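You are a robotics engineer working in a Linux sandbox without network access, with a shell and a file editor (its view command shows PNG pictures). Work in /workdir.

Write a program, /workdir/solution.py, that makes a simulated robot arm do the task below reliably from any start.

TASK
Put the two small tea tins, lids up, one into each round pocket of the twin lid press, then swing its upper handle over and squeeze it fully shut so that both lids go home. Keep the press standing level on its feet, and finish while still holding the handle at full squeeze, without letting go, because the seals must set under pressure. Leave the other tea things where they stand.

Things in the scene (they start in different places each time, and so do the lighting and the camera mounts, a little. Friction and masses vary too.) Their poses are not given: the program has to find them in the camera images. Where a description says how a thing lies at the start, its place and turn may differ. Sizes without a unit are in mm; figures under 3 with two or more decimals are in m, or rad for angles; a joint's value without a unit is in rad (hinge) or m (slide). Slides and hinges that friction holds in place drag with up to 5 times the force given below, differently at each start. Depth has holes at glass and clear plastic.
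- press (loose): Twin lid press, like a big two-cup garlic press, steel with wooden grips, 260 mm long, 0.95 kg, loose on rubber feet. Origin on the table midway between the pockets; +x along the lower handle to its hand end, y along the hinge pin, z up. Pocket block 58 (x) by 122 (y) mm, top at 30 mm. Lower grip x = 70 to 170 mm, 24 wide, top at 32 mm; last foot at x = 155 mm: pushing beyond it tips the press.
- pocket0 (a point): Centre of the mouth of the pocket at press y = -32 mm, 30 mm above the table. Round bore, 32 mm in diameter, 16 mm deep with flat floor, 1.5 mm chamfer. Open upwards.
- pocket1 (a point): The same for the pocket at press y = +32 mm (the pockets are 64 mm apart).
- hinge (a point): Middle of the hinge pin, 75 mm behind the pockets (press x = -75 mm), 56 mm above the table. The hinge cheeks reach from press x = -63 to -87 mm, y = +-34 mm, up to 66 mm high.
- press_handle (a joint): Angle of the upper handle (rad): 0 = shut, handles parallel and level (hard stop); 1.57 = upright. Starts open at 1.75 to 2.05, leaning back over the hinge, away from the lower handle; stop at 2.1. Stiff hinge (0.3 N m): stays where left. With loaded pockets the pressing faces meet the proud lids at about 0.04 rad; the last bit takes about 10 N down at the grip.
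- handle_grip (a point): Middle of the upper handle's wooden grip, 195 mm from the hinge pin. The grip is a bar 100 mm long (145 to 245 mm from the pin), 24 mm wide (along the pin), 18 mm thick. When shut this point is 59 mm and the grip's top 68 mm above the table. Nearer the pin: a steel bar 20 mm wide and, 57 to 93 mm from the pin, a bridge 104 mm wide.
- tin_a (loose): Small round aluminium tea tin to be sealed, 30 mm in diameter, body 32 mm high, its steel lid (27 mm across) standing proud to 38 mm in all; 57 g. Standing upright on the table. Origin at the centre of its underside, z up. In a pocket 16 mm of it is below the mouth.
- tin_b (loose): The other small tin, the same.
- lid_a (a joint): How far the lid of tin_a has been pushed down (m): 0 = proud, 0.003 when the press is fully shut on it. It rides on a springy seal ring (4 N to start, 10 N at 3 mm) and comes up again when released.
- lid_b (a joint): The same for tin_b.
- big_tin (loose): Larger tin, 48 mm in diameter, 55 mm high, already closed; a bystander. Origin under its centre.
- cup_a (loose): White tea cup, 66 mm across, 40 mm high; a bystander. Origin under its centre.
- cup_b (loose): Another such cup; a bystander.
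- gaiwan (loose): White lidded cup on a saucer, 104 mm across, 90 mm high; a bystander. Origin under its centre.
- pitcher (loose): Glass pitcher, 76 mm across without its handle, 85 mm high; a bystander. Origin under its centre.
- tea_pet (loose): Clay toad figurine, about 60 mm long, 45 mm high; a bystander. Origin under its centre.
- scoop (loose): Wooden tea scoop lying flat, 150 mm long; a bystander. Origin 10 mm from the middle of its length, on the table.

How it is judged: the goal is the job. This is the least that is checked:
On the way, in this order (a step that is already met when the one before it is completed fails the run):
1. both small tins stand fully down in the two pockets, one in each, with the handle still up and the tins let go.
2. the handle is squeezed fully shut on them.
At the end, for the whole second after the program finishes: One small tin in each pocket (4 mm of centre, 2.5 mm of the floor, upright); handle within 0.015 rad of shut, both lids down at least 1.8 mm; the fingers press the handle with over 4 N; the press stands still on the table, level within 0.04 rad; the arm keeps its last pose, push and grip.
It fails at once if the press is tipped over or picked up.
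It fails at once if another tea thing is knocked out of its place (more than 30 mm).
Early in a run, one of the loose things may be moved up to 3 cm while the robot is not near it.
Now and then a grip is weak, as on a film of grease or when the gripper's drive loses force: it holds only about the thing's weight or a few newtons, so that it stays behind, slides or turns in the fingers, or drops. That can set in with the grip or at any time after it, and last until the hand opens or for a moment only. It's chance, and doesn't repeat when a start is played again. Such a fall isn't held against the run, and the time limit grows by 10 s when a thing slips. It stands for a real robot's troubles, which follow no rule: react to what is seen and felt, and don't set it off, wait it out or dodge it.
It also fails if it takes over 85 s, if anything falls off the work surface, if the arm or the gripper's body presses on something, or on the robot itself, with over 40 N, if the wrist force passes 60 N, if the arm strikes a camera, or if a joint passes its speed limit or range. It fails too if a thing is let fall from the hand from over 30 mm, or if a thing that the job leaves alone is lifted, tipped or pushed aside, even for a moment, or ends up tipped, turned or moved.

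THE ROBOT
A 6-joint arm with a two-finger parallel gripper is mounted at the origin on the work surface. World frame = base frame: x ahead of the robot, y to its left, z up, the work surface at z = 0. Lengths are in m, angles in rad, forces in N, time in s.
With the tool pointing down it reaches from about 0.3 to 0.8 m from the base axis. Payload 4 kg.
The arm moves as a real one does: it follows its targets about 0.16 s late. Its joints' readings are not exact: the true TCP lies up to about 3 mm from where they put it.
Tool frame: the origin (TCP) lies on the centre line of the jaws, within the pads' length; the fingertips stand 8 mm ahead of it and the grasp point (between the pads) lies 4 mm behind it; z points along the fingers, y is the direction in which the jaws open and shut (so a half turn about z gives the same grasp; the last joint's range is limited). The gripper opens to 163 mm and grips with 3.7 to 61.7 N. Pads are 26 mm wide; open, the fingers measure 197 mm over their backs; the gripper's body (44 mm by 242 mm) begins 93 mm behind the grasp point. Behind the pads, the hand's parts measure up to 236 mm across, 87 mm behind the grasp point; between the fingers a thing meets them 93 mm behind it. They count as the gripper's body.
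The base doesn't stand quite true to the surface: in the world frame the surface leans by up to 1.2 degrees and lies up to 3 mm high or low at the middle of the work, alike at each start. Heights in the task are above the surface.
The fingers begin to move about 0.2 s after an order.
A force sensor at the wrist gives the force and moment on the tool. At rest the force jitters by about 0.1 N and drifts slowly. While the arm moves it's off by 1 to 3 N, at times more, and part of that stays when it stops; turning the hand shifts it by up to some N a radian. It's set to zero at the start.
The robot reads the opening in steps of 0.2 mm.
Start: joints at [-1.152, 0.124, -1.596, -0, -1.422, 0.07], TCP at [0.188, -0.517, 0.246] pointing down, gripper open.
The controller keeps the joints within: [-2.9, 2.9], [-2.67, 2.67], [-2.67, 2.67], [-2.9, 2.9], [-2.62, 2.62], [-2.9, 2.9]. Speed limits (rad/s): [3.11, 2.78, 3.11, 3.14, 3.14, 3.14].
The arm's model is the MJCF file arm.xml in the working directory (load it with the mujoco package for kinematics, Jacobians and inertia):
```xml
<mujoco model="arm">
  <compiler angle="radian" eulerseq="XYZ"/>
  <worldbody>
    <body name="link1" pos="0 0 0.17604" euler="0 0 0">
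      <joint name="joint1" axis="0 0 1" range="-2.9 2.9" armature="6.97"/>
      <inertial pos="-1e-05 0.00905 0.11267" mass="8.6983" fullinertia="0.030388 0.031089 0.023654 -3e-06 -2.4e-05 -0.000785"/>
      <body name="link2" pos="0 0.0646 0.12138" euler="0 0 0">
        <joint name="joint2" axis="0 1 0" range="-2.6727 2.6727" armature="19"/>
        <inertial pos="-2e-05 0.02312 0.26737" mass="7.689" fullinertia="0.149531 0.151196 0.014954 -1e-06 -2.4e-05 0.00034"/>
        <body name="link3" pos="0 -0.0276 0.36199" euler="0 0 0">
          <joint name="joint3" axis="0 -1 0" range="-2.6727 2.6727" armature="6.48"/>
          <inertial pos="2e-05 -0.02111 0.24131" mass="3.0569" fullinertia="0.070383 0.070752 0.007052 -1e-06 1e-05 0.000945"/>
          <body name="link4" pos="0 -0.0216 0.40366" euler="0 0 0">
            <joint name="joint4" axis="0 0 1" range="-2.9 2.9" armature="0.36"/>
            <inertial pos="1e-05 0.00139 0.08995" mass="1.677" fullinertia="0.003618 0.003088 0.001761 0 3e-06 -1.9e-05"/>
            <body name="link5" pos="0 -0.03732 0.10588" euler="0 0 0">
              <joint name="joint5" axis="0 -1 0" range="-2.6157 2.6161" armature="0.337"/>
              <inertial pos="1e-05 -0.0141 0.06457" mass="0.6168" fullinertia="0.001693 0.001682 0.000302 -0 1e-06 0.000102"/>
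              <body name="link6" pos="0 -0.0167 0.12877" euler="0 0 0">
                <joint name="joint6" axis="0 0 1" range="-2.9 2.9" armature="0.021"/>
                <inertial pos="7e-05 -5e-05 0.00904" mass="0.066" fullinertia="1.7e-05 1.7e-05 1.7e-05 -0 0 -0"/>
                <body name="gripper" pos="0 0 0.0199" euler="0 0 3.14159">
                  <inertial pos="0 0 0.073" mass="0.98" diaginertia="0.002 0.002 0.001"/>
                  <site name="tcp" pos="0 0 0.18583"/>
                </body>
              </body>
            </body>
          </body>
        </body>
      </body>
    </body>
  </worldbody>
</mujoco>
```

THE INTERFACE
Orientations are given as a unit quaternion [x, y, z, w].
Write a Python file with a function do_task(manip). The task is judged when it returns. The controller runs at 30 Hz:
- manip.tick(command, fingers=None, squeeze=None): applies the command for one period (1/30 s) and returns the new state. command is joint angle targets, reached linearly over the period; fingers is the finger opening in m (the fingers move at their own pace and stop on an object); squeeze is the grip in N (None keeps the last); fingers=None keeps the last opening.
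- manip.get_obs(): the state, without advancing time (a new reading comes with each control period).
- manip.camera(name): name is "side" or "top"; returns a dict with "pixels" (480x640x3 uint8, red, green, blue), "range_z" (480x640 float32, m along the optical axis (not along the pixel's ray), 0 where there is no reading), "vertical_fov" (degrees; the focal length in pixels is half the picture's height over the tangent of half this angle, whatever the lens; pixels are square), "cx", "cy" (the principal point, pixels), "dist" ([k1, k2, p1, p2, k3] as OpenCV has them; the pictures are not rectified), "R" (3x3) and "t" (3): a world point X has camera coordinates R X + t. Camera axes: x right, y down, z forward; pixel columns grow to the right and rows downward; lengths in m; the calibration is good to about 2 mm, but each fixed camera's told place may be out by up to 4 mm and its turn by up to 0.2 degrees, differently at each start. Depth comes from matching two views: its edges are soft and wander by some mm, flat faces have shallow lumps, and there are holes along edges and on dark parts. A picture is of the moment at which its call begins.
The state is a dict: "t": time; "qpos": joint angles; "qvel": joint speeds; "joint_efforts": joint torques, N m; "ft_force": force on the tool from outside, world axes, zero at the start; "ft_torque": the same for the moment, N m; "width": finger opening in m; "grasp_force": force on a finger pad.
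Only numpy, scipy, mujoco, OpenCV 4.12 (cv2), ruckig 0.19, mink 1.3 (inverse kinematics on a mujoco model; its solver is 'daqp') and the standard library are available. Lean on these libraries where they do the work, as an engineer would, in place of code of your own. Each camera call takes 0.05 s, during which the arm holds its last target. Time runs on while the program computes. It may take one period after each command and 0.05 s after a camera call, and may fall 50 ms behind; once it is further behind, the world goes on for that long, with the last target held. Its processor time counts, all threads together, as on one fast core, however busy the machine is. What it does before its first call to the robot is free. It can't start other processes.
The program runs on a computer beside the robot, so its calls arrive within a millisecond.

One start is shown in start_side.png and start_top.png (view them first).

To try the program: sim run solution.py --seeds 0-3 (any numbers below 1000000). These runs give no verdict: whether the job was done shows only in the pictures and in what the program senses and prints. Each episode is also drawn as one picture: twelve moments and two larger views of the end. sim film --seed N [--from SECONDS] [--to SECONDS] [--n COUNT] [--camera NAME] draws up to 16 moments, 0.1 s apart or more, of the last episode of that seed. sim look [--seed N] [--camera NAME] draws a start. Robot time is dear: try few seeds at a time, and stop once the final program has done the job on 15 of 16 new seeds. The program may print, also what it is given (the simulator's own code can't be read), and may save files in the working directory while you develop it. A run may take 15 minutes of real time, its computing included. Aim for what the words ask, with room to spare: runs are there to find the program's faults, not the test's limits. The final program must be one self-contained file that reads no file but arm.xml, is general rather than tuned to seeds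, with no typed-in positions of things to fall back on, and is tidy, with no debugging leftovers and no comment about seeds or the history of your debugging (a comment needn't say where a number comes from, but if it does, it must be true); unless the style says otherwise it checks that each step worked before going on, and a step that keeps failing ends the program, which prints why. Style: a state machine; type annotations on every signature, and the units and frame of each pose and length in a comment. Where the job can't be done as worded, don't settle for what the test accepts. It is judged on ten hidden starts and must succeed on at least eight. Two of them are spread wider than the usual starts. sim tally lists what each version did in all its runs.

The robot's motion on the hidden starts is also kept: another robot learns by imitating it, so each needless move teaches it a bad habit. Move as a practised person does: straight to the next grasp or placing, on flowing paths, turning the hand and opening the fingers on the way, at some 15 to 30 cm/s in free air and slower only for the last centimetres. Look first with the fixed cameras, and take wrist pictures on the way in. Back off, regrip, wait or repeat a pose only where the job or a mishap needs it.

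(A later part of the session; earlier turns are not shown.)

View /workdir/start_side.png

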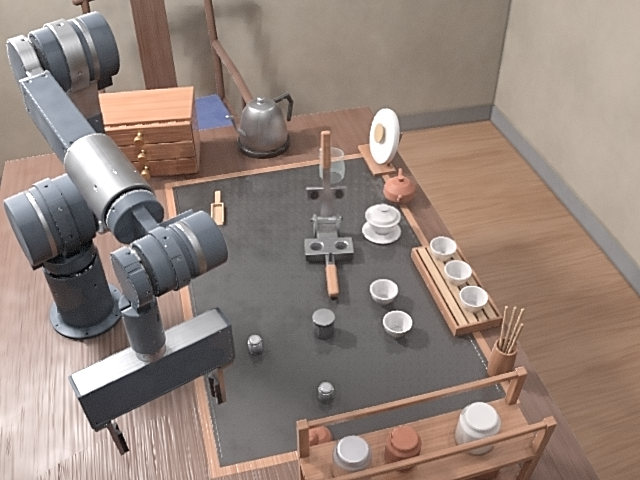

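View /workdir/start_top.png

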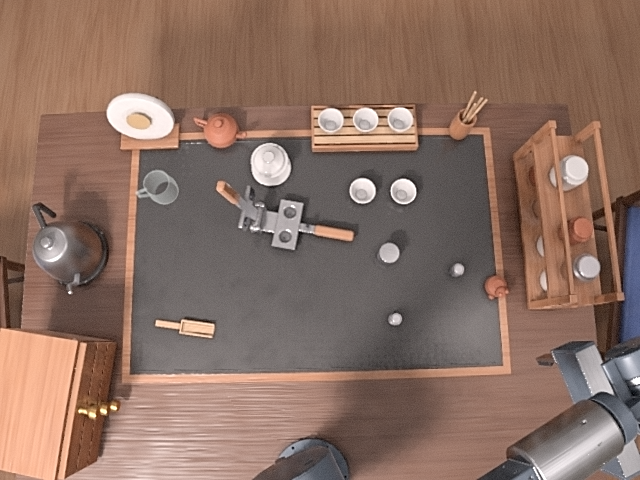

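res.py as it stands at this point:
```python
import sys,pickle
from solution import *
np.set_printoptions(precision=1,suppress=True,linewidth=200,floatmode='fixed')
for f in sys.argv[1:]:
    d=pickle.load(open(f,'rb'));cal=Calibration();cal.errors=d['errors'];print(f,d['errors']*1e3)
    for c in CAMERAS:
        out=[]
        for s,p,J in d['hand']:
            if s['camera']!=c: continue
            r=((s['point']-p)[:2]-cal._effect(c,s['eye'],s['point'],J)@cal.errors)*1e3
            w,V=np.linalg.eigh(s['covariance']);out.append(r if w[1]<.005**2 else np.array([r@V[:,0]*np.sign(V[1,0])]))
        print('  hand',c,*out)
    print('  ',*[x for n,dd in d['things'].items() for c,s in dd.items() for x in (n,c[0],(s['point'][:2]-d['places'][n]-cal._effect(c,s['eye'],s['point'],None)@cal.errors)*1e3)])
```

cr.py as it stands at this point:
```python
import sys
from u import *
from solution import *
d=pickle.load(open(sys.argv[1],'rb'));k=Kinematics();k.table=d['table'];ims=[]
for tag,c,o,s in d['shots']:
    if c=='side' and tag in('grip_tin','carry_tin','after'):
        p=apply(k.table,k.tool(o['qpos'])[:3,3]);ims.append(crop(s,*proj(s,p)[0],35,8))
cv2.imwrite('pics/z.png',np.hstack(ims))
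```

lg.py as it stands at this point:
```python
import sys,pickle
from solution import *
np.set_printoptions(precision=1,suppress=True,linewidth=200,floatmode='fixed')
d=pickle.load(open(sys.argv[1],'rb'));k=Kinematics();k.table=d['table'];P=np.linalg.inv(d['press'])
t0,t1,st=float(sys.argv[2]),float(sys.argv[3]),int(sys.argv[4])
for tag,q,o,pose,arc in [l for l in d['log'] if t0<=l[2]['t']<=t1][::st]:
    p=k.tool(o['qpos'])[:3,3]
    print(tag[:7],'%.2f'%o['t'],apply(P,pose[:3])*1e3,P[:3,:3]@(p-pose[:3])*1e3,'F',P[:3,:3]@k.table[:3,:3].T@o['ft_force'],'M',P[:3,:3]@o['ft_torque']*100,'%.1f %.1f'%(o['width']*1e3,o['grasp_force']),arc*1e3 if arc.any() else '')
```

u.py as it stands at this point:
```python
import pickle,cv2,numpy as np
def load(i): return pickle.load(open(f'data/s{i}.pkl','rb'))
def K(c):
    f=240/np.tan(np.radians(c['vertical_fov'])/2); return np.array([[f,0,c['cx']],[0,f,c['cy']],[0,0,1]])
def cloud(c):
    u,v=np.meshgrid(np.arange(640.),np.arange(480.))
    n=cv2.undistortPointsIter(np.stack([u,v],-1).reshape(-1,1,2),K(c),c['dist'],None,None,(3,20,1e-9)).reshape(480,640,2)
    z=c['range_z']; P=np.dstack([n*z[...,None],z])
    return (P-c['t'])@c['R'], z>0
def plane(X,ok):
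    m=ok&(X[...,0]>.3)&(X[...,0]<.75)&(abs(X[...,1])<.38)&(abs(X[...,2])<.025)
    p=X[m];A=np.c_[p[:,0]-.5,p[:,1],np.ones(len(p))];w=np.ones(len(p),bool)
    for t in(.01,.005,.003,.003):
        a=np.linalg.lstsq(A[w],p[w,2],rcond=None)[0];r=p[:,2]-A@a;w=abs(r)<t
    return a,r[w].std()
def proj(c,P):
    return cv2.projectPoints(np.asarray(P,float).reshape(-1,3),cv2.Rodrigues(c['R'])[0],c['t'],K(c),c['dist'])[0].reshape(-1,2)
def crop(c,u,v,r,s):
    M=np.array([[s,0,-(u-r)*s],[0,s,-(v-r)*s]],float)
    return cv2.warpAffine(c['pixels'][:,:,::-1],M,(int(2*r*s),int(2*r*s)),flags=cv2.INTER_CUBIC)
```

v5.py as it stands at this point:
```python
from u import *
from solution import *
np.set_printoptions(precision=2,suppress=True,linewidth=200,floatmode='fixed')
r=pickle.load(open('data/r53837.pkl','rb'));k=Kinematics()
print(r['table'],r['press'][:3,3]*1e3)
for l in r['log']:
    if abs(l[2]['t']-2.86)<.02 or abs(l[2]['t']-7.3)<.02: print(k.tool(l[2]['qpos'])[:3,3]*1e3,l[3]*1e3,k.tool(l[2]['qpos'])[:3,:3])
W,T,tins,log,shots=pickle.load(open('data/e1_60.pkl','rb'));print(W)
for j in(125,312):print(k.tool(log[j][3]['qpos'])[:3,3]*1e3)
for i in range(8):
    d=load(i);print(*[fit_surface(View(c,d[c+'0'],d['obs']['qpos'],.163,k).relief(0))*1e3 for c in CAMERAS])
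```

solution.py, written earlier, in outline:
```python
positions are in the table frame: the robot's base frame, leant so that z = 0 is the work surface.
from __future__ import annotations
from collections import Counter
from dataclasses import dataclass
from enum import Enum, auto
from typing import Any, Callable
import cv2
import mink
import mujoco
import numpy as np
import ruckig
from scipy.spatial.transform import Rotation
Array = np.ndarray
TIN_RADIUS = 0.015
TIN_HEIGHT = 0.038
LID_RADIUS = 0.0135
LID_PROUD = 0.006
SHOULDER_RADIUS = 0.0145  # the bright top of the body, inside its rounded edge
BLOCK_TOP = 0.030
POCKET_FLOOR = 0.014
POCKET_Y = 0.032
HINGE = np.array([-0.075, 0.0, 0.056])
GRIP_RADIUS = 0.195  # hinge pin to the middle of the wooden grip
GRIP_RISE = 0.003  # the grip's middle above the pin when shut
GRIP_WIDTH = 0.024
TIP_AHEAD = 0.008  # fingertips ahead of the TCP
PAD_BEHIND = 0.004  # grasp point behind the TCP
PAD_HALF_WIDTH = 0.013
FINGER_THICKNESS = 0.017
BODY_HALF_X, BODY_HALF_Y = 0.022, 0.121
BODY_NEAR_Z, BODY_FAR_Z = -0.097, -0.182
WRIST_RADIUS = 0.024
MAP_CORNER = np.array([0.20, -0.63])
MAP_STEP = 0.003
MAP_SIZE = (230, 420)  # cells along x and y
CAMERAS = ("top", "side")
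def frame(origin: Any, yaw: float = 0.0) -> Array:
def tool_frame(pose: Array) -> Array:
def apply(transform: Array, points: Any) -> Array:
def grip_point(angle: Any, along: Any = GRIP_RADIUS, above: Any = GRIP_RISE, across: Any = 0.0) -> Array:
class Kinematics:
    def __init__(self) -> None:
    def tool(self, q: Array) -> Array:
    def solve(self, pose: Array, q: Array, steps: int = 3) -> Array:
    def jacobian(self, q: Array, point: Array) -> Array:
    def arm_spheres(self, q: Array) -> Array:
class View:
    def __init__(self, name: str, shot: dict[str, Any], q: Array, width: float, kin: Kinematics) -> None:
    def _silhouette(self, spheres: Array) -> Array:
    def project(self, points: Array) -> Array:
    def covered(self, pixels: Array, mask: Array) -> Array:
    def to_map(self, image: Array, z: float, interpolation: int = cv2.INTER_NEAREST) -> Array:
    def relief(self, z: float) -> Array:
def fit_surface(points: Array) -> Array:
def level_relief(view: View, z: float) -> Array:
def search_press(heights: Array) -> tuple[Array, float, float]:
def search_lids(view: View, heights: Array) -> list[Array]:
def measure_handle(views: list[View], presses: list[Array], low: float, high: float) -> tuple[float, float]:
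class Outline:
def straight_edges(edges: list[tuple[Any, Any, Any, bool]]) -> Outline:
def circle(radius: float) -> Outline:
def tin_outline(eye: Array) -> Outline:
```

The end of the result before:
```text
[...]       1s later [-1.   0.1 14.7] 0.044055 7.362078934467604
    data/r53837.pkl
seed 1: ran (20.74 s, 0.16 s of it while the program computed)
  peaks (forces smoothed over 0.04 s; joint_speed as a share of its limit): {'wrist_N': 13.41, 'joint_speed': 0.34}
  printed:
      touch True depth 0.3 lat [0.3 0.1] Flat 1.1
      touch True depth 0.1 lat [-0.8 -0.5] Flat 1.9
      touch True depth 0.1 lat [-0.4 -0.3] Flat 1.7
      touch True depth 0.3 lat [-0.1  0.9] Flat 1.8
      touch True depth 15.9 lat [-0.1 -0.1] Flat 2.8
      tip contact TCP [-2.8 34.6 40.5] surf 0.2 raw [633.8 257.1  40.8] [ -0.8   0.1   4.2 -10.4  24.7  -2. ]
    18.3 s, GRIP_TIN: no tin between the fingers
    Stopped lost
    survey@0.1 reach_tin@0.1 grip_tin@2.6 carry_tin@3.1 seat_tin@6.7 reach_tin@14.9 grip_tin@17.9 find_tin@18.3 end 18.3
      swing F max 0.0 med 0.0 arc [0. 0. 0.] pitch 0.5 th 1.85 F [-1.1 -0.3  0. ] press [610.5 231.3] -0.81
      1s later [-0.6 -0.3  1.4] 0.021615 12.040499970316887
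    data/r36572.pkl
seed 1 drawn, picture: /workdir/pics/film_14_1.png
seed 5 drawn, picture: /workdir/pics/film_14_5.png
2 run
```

```bash
cd /workdir; python res.py data/r36572.pkl data/r53837.pkl; python cr.py data/r36572.pkl; python lg.py data/r36572.pkl 7.2 12.5 3;python lg.py data/r36572.pkl 17 18.6 3
```

View /workdir/pics/z.png

View /workdir/pics/film_14_1.png

```text
data/r36572.pkl [-1.4  4.3  1.3  3.2  0.3  1.3 -0.4 -1.5 -0.8  0.0 -1.0 -1.0  0.2  0.1  0.1 -0.0  0.2  0.0 -0.2 -1.3  0.6]
  hand top [0.2] [0.0]
  hand side [-0.1 -0.2] [ 0.2 -0.1] [-0.0  0.4] [0.2 0.3] [-0.2  0.0] [ 0.1 -0.1]
   press t [-0.1  0.2] press s [ 0.1 -0.2] tin1 t [ 0.2 -0.5] tin1 s [-0.0  0.5] tin2 t [ 0.5 -0.3] tin2 s [-0.3  0.2]
data/r53837.pkl [ 0.3 -0.1 -1.2  1.1 -0.1 -1.6  1.1 -2.5  2.0  2.5 -0.2  1.8  0.2  0.3  0.3  0.1  0.2  0.0 -0.1 -0.9 -1.4]
  hand top [-0.2] [0.1] [0.8] [-0.3]
  hand side [-0.0  0.0] [ 0.4 -0.3] [-0.3  0.5] [0.1 0.2] [-0.1 -0.2] [ 0.1 -0.2] [-0.1  0.2]
   press t [0.3 0.1] press s [-0.3 -0.3] tin1 t [-0.5 -0.1] tin1 s [0.7 0.5] tin2 t [ 0.0 -0.0]
seat_ti 7.22 [-2.1 32.0 54.2] [0.1 0.3 2.6] F [-0.5  0.4  5.9] M [-6.1  9.4 -0.4] 28.7 15.0 
seat_ti 7.33 [-2.0 32.3 57.2] [ 0.1  0.4 -1.2] F [-0.4  2.3 -0.1] M [46.1  5.5  0.6] 28.7 15.0 
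seat_ti 7.42 [-2.0 32.3 57.2] [-0.0  0.4 -1.2] F [-0.2  2.2 -0.0] M [42.3  2.1  1.1] 28.7 15.0 
seat_ti 7.53 [-2.0 32.3 57.9] [-0.0  0.4 -1.9] F [-0.2  2.6 -0.1] M [51.6  0.7  0.8] 28.7 15.0 
seat_ti 7.62 [-2.0 32.3 59.1] [-0.1  0.2 -3.1] F [ 0.1  5.8 -0.4] M [122.4  -5.5   2.6] 28.7 15.0 
seat_ti 7.72 [-2.0 32.3 59.2] [-0.2 -0.3 -3.2] F [ 0.5  6.4 -0.3] M [134.9 -10.7   2.9] 28.7 15.0 
seat_ti 7.83 [-2.0 32.3 59.2] [-0.3 -0.5 -3.2] F [ 0.5  6.5 -0.3] M [134.2 -14.3   3.4] 28.7 15.0 
seat_ti 7.92 [-2.0 32.3 59.2] [-0.3 -0.6 -3.2] F [ 0.6  6.4 -0.5] M [134.7 -13.6   2.2] 28.7 15.0 
seat_ti 8.03 [-2.6 32.1 59.2] [ 0.3 -0.4 -3.2] F [ 0.5  6.4 -0.5] M [135.2 -13.8   3.6] 28.7 15.0 
seat_ti 8.12 [-3.8 31.7 59.2] [ 1.3  0.1 -3.0] F [ 0.8  4.9 -1.3] M [ 98.3 -14.7   1.6] 28.7 15.0 
seat_ti 8.22 [-3.9 31.7 58.6] [ 0.7  0.1 -1.3] F [-0.0  0.8 -0.5] M [ 4.1 -2.5  0.7] 28.7 15.0 
seat_ti 8.32 [-3.9 31.5 57.2] [0.2 0.0 1.2] F [-0.1  0.6 -0.3] M [ 2.5 -1.6  1.5] 28.7 15.0 
seat_ti 8.43 [-4.0 31.2 55.8] [-0.1 -0.5  2.1] F [-0.1  0.4 -0.5] M [-1.0  0.0  0.7] 28.7 15.0 
seat_ti 8.53 [-4.0 31.0 54.4] [-0.0 -0.3  2.7] F [ 0.7 -1.0  8.1] M [-44.9 -17.9   3.2] 28.7 15.0 
seat_ti 8.62 [-4.0 30.7 57.4] [ 0.1  0.2 -0.4] F [ 0.6 -1.2  8.9] M [-51.7 -10.5   2.0] 28.7 15.0 
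seat_ti 8.72 [-4.0 30.7 57.4] [-0.0  0.0 -0.1] F [-0.4  1.1  2.0] M [ 7.9  7.2 -0.0] 28.7 15.0 
seat_ti 8.82 [-4.0 30.7 58.1] [-0.1 -0.2 -0.8] F [0.1 1.0 2.0] M [ 9.1 -3.4  1.2] 28.7 15.0 
seat_ti 8.93 [-4.0 30.7 59.3] [-0.1 -0.3 -1.9] F [-0.2  0.5 -0.6] M [ 0.8 -0.5  0.7] 28.7 15.0 
seat_ti 9.03 [-4.0 30.7 59.4] [-0.1 -0.1 -1.4] F [ 0.0  0.5 -0.7] M [ 1.4 -1.0  0.5] 28.7 15.0 
seat_ti 9.12 [-4.0 30.7 59.4] [ 0.0  0.1 -0.8] F [-0.1  0.5 -0.4] M [ 1.5 -0.9  0.6] 28.7 15.0 
seat_ti 9.22 [-4.0 30.7 59.4] [ 0.0  0.2 -0.5] F [ 0.1  0.8 -0.4] M [ 2.9 -1.4  0.7] 28.7 15.0 
seat_ti 9.32 [-4.5 31.3 59.4] [ 0.3 -0.7 -0.5] F [-0.1  0.6 -0.4] M [ 0.8 -0.9  1.1] 28.7 15.0 
seat_ti 9.43 [-5.2 32.3 59.4] [ 0.9 -1.9 -0.5] F [-0.1  0.6 -0.6] M [ 1.7 -1.5  1.1] 28.7 15.0 
seat_ti 9.53 [-5.2 32.4 58.8] [ 0.2 -1.8  0.2] F [-0.2  0.4 -0.7] M [ 0.2 -0.1  1.0] 28.7 15.0 
seat_ti 9.62 [-5.2 32.4 57.4] [-0.1 -0.7  2.5] F [ 0.0  0.6 -0.0] M [ 2.8 -1.4  1.2] 28.7 15.0 
seat_ti 9.72 [-5.2 32.4 56.0] [-0.1 -0.4  3.5] F [ 0.2  0.7 -0.3] M [ 1.9 -1.0  0.9] 28.7 15.0 
seat_ti 9.82 [-5.2 32.4 54.6] [-0.2 -0.7  3.0] F [-0.1  0.6 -0.2] M [-0.2 -0.2  1.4] 28.7 15.0 
seat_ti 9.93 [-5.3 31.9 57.4] [ 0.2  0.4 -0.7] F [ 1.3 -1.3 13.0] M [-49.5 -24.8   3.2] 28.7 15.0 
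seat_ti 10.03 [-5.3 31.9 57.4] [ 0.2  0.5 -0.7] F [ 0.6 -1.6 11.6] M [-54.3  -9.3   2.7] 28.7 15.0 
seat_ti 10.12 [-5.3 31.9 57.6] [ 0.2  0.5 -0.9] F [ 0.6 -1.6 11.7] M [-55.4  -9.8   2.6] 28.7 15.0 
seat_ti 10.22 [-5.3 31.9 59.1] [ 0.2  0.5 -2.4] F [ 0.5 -1.6 11.0] M [-55.0  -5.7   2.4] 28.7 15.0 
seat_ti 10.32 [-5.3 31.9 59.4] [ 0.0  0.4 -2.4] F [-0.9 -0.0  5.2] M [-13.5  24.7   0.5] 28.7 15.0 
seat_ti 10.43 [-5.3 31.9 59.4] [-0.1  0.3 -2.2] F [-0.5  0.8  2.1] M [ 4.6  9.2 -0.5] 28.7 15.0 
seat_ti 10.53 [-5.3 31.9 59.4] [-0.1  0.1 -1.8] F [-0.0  0.5 -0.5] M [ 0.8 -1.1  1.1] 28.7 15.0 
seat_ti 10.62 [-5.1 32.1 59.4] [-0.3 -0.1 -1.1] F [ 0.2  0.8 -0.8] M [ 1.7 -0.4  0.6] 28.7 15.0 
seat_ti 10.72 [-4.2 33.2 59.4] [-1.3 -1.3 -0.7] F [ 0.0  0.6 -0.5] M [ 2.1 -1.3  0.8] 28.7 15.0 
seat_ti 10.82 [-4.0 33.4 59.4] [-1.3 -1.0  0.1] F [-0.5  0.6 -0.5] M [ 0.2 -0.2  1.0] 28.7 15.0 
seat_ti 10.93 [-4.0 33.4 57.8] [-0.8  0.6  3.2] F [ 0.1  0.8 -0.3] M [ 2.8 -1.2  1.6] 28.7 15.0 
seat_ti 11.03 [-4.0 33.4 56.4] [-0.7  0.7  4.0] F [-0.1  0.3 -0.4] M [ 1.0 -0.7  1.3] 28.7 15.0 
seat_ti 11.12 [-4.0 33.4 55.0] [-0.9  0.1  3.4] F [-0.1  0.6 -0.6] M [-0.4  0.1  1.1] 28.7 15.0 
seat_ti 11.22 [-4.0 33.4 53.6] [-0.7  0.6  3.2] F [ 1.1 -0.4  6.2] M [-23.7 -22.5   2.8] 28.7 15.0 
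seat_ti 11.32 [-4.7 34.0 57.2] [ 0.1  0.2 -0.7] F [ 3.1 -2.1 12.0] M [-57.5 -55.8   3.1] 28.7 15.0 
seat_ti 11.43 [-4.7 34.0 57.2] [ 0.1  0.2 -0.6] F [ 2.7 -2.5 11.2] M [-68.0 -49.9   3.5] 28.7 15.0 
seat_ti 11.53 [-4.7 34.0 57.9] [ 0.1  0.3 -1.3] F [ 2.0 -2.8 10.0] M [-71.7 -35.6   3.5] 28.7 15.0 
seat_ti 11.62 [-4.7 34.0 59.1] [ 0.1  0.2 -2.5] F [ 1.5 -1.5  8.3] M [-41.1 -24.7   1.5] 28.7 15.0 
seat_ti 11.72 [-4.7 34.0 59.2] [ 0.0  0.2 -2.3] F [0.1 0.2 5.4] M [-0.7  6.0  0.3] 28.7 15.0 
seat_ti 11.82 [-4.7 34.0 59.2] [ 0.0  0.1 -2.3] F [-0.2  1.2  4.5] M [18.0  9.7 -0.1] 28.7 15.0 
seat_ti 11.93 [-4.7 34.0 59.2] [-0.1 -0.1 -2.2] F [-0.1  1.1  2.6] M [14.0  7.6  0.1] 28.7 15.0 
seat_ti 12.03 [-4.0 34.1 59.2] [-0.9 -0.6 -1.8] F [ 0.3  0.6 -0.5] M [ 1.4 -0.5  1.0] 28.7 15.0 
seat_ti 12.12 [-2.8 34.4 59.2] [-2.1 -0.9 -1.4] F [ 0.2  0.5 -0.8] M [ 0.3 -0.3  0.9] 28.7 15.0 
seat_ti 12.22 [-2.8 34.4 58.6] [-1.9 -0.1  0.1] F [-0.3  0.7 -0.1] M [ 1.5 -0.6  0.7] 28.7 15.0 
seat_ti 12.32 [-2.8 34.4 57.2] [-1.6  0.8  2.4] F [ 0.1  0.7 -0.4] M [ 2.3 -0.8  0.6] 28.7 15.0 
seat_ti 12.43 [-2.8 34.4 55.8] [-1.1  0.7  3.8] F [-0.0  0.5 -0.1] M [ 1.6 -1.0  0.8] 28.7 15.0 
reach_t 17.01 [ 320.2 -327.4  116.2] [-8.8  7.5  4.3] F [ 0.3 -1.3  0.4] M [-5.2 -5.6 -1.5] 54.0 0.0 
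reach_t 17.11 [ 320.4 -327.6  106.2] [-3.6  1.1 12.4] F [-0.5 -1.3  0.5] M [-4.8 -2.7 -1.2] 54.0 0.0 
reach_t 17.21 [ 320.4 -327.6   93.3] [-0.5  0.4 19.7] F [-1.0 -0.9 -0.0] M [-1.0 -1.1 -1.7] 54.0 0.0 
reach_t 17.31 [ 320.4 -327.6   80.3] [ 1.3  1.5 22.4] F [ 0.1 -0.6 -0.1] M [ 1.5 -2.2 -0.8] 54.0 0.0 
reach_t 17.41 [ 320.4 -327.6   67.3] [ 0.2  0.9 20.7] F [-0.4 -1.5 -0.3] M [-0.0 -0.6 -1.0] 54.0 0.0 
reach_t 17.51 [ 320.4 -327.6   54.3] [-0.7  0.4 19.2] F [-0.4 -0.8 -0.5] M [-0.1  0.0 -0.7] 54.0 0.0 
reach_t 17.61 [ 320.4 -327.6   41.9] [-0.6  0.4 18.6] F [-1.3 -1.4  0.2] M [ 0.6 -1.0 -0.6] 54.0 0.0 
reach_t 17.71 [ 320.4 -327.6   33.7] [-0.2  0.2 14.4] F [-0.8  0.2 -0.4] M [ 0.6 -1.4 -1.5] 54.0 0.0 
reach_t 17.81 [ 320.4 -327.6   31.7] [-0.6 -0.2  6.0] F [-0.6 -0.9 -0.6] M [ 0.5 -0.9 -0.6] 54.0 0.0 
grip_ti 17.91 [ 320.4 -327.6   31.6] [-0.8 -0.4  0.7] F [-0.7 -0.7 -0.5] M [ 0.8  0.1 -1.1] 54.0 0.0 
grip_ti 18.01 [ 320.4 -327.6   31.6] [-0.3 -0.1  0.1] F [-0.7 -0.9  0.1] M [ 0.8 -1.6 -1.4] 54.0 0.0 
grip_ti 18.21 [ 320.4 -327.6   31.6] [0.1 0.1 0.1] F [-0.7 -0.9  0.0] M [-0.1 -0.3 -0.7] 35.8 0.0 
grip_ti 18.31 [ 320.4 -327.6   31.6] [0.1 0.1 0.1] F [-0.5 -1.1 -0.0] M [-2.3 -1.0 -0.8] 21.6 11.9 
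after 18.41 [ 320.4 -327.6   31.6] [0.1 0.1 0.1] F [-0.5 -1.1  0.0] M [-1.7 -1.0 -0.8] 21.6 12.0 
after 18.51 [ 320.4 -327.6   31.6] [0.1 0.1 0.1] F [-0.6 -1.1  0.0] M [-1.6 -1.4 -1.4] 21.6 12.0
```

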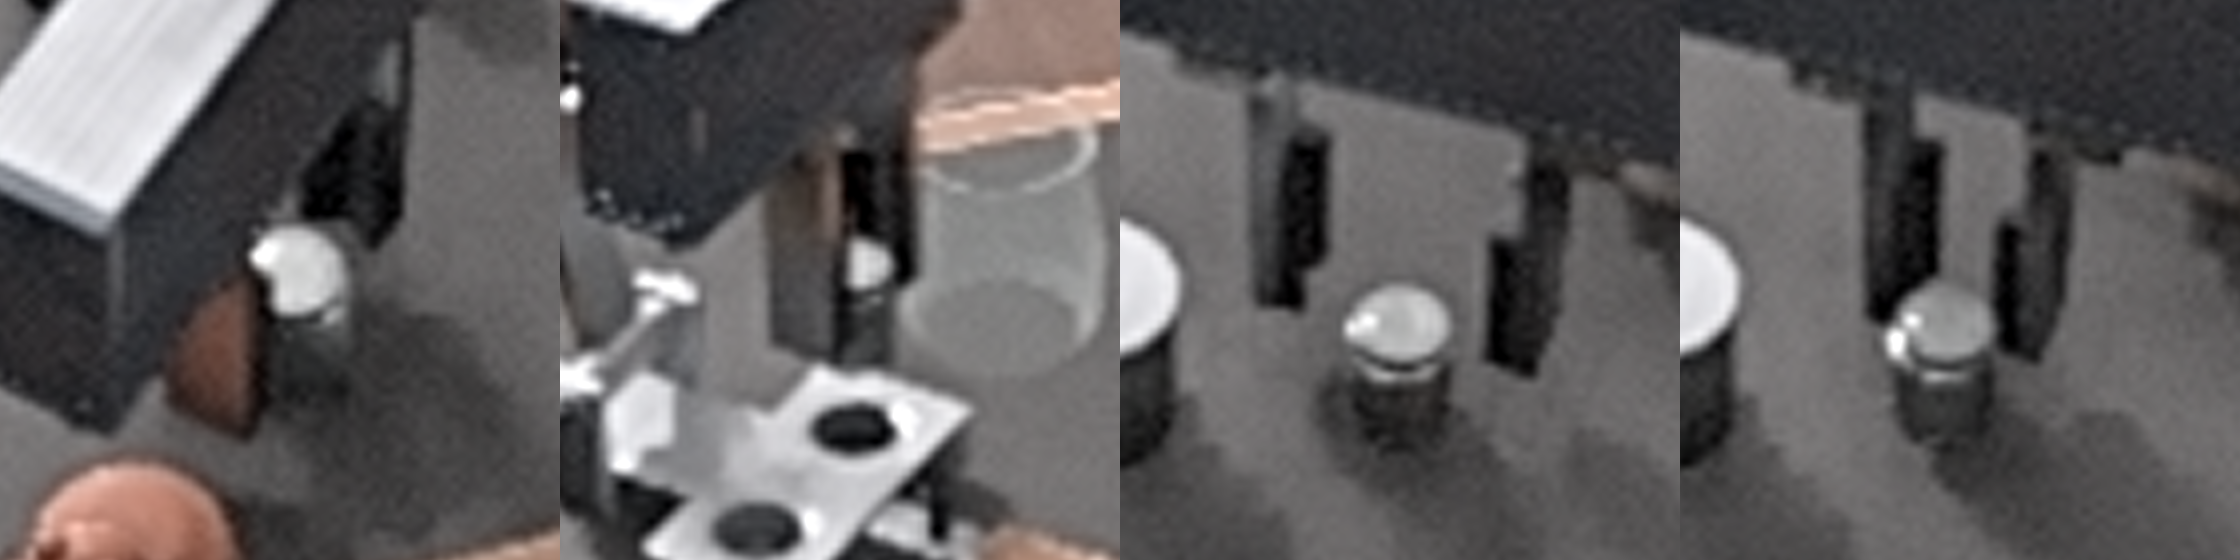

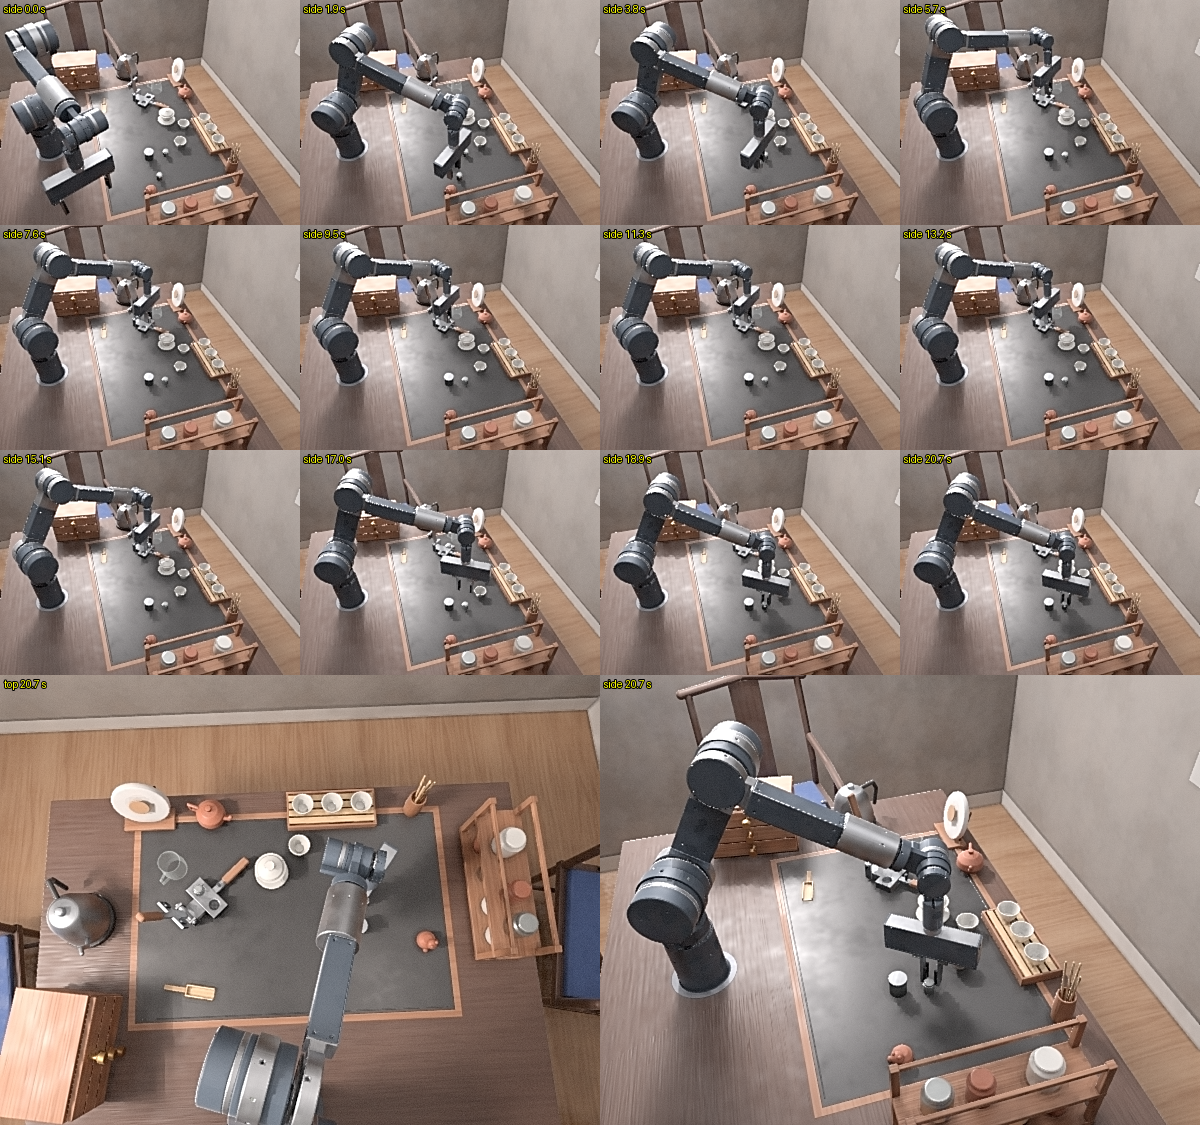

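```bash
cd /workdir; cat > v5.py <<'E'
from u import *
from solution import *
np.set_printoptions(precision=2,suppress=True,linewidth=200,floatmode='fixed')
r=pickle.load(open('data/r36572.pkl','rb'));k=Kinematics();k.table=r['table'];A=[];B=[]
print(r['places'],{n:{c:s['point']*1e3 for c,s in d.items()} for n,d in r['things'].items()})
for tag,c,o,s in r['shots']:
    v=View(c,s,o['qpos'],o['width'],k)
    p=r['things']['tin2'][c]['point'];f=fit_outline(v,LID_OUTLINE,frame(p),.034);print(tag,c,round(o['t'],1),f and (f.point*1e3,f.match,f.visible))
    if c=='top':
        s=dict(s);im=s['pixels'].copy();im[cv2.morphologyEx(v.robot_mask,cv2.MORPH_GRADIENT,np.ones((2,2)))>0]=(0,255,0);s['pixels']=im
        A.append(crop(s,*v.project(apply(v.tool,[0,0,-.18])),100,2.3))
A+=[A[0]*0]*8
cv2.imwrite('pics/z.png',np.vstack([np.hstack(A[:4]),np.hstack(A[4:8])]))
E
python v5.py
```

View /workdir/pics/z.png

```text
{'press': array([0.61, 0.23]), 'tin1': array([ 0.52, -0.36]), 'tin2': array([ 0.59, -0.23])} {'press': {'top': array([608.80, 240.75,  30.00]), 'side': array([612.65, 229.15,  30.00])}, 'tin1': {'top': array([ 515.41, -353.90,   38.00]), 'side': array([ 518.02, -362.53,   38.00])}, 'tin2': {'top': array([ 592.82, -218.21,   38.00]), 'side': array([ 595.09, -227.66,   38.00])}}
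 top 0.0 (array([ 592.55, -218.66,   38.00]), 0.8831378817558289, 1.0)
 side 0.1 (array([ 595.64, -227.65,   38.00]), 0.9158835411071777, 1.0)
reach_tin top 1.2 (array([ 592.72, -218.44,   38.00]), 0.8802263736724854, 1.0)
reach_tin side 1.8 (array([ 595.74, -227.91,   38.00]), 0.9461219906806946, 0.7083333333333334)
grip_tin top 2.8 (array([ 592.49, -219.04,   38.00]), 0.8628337979316711, 1.0)
grip_tin side 2.8 None
carry_tin top 6.4 (array([ 584.39, -237.02,   38.00]), 0.35246777534484863, 1.0)
carry_tin side 6.5 (array([ 585.57, -245.72,   38.00]), 0.402311235666275, 1.0)
seat_tin top 14.9 (array([ 584.52, -237.73,   38.00]), 0.3293638229370117, 1.0)
reach_tin top 16.1 (array([ 584.50, -237.72,   38.00]), 0.32391342520713806, 1.0)
reach_tin side 16.7 (array([ 588.29, -247.07,   38.00]), 0.36414191126823425, 1.0)
grip_tin top 18.0 None
grip_tin side 18.1 (array([ 592.24, -249.15,   38.00]), 0.43126150965690613, 1.0)
after top 19.3 None
after side 19.4 None
```

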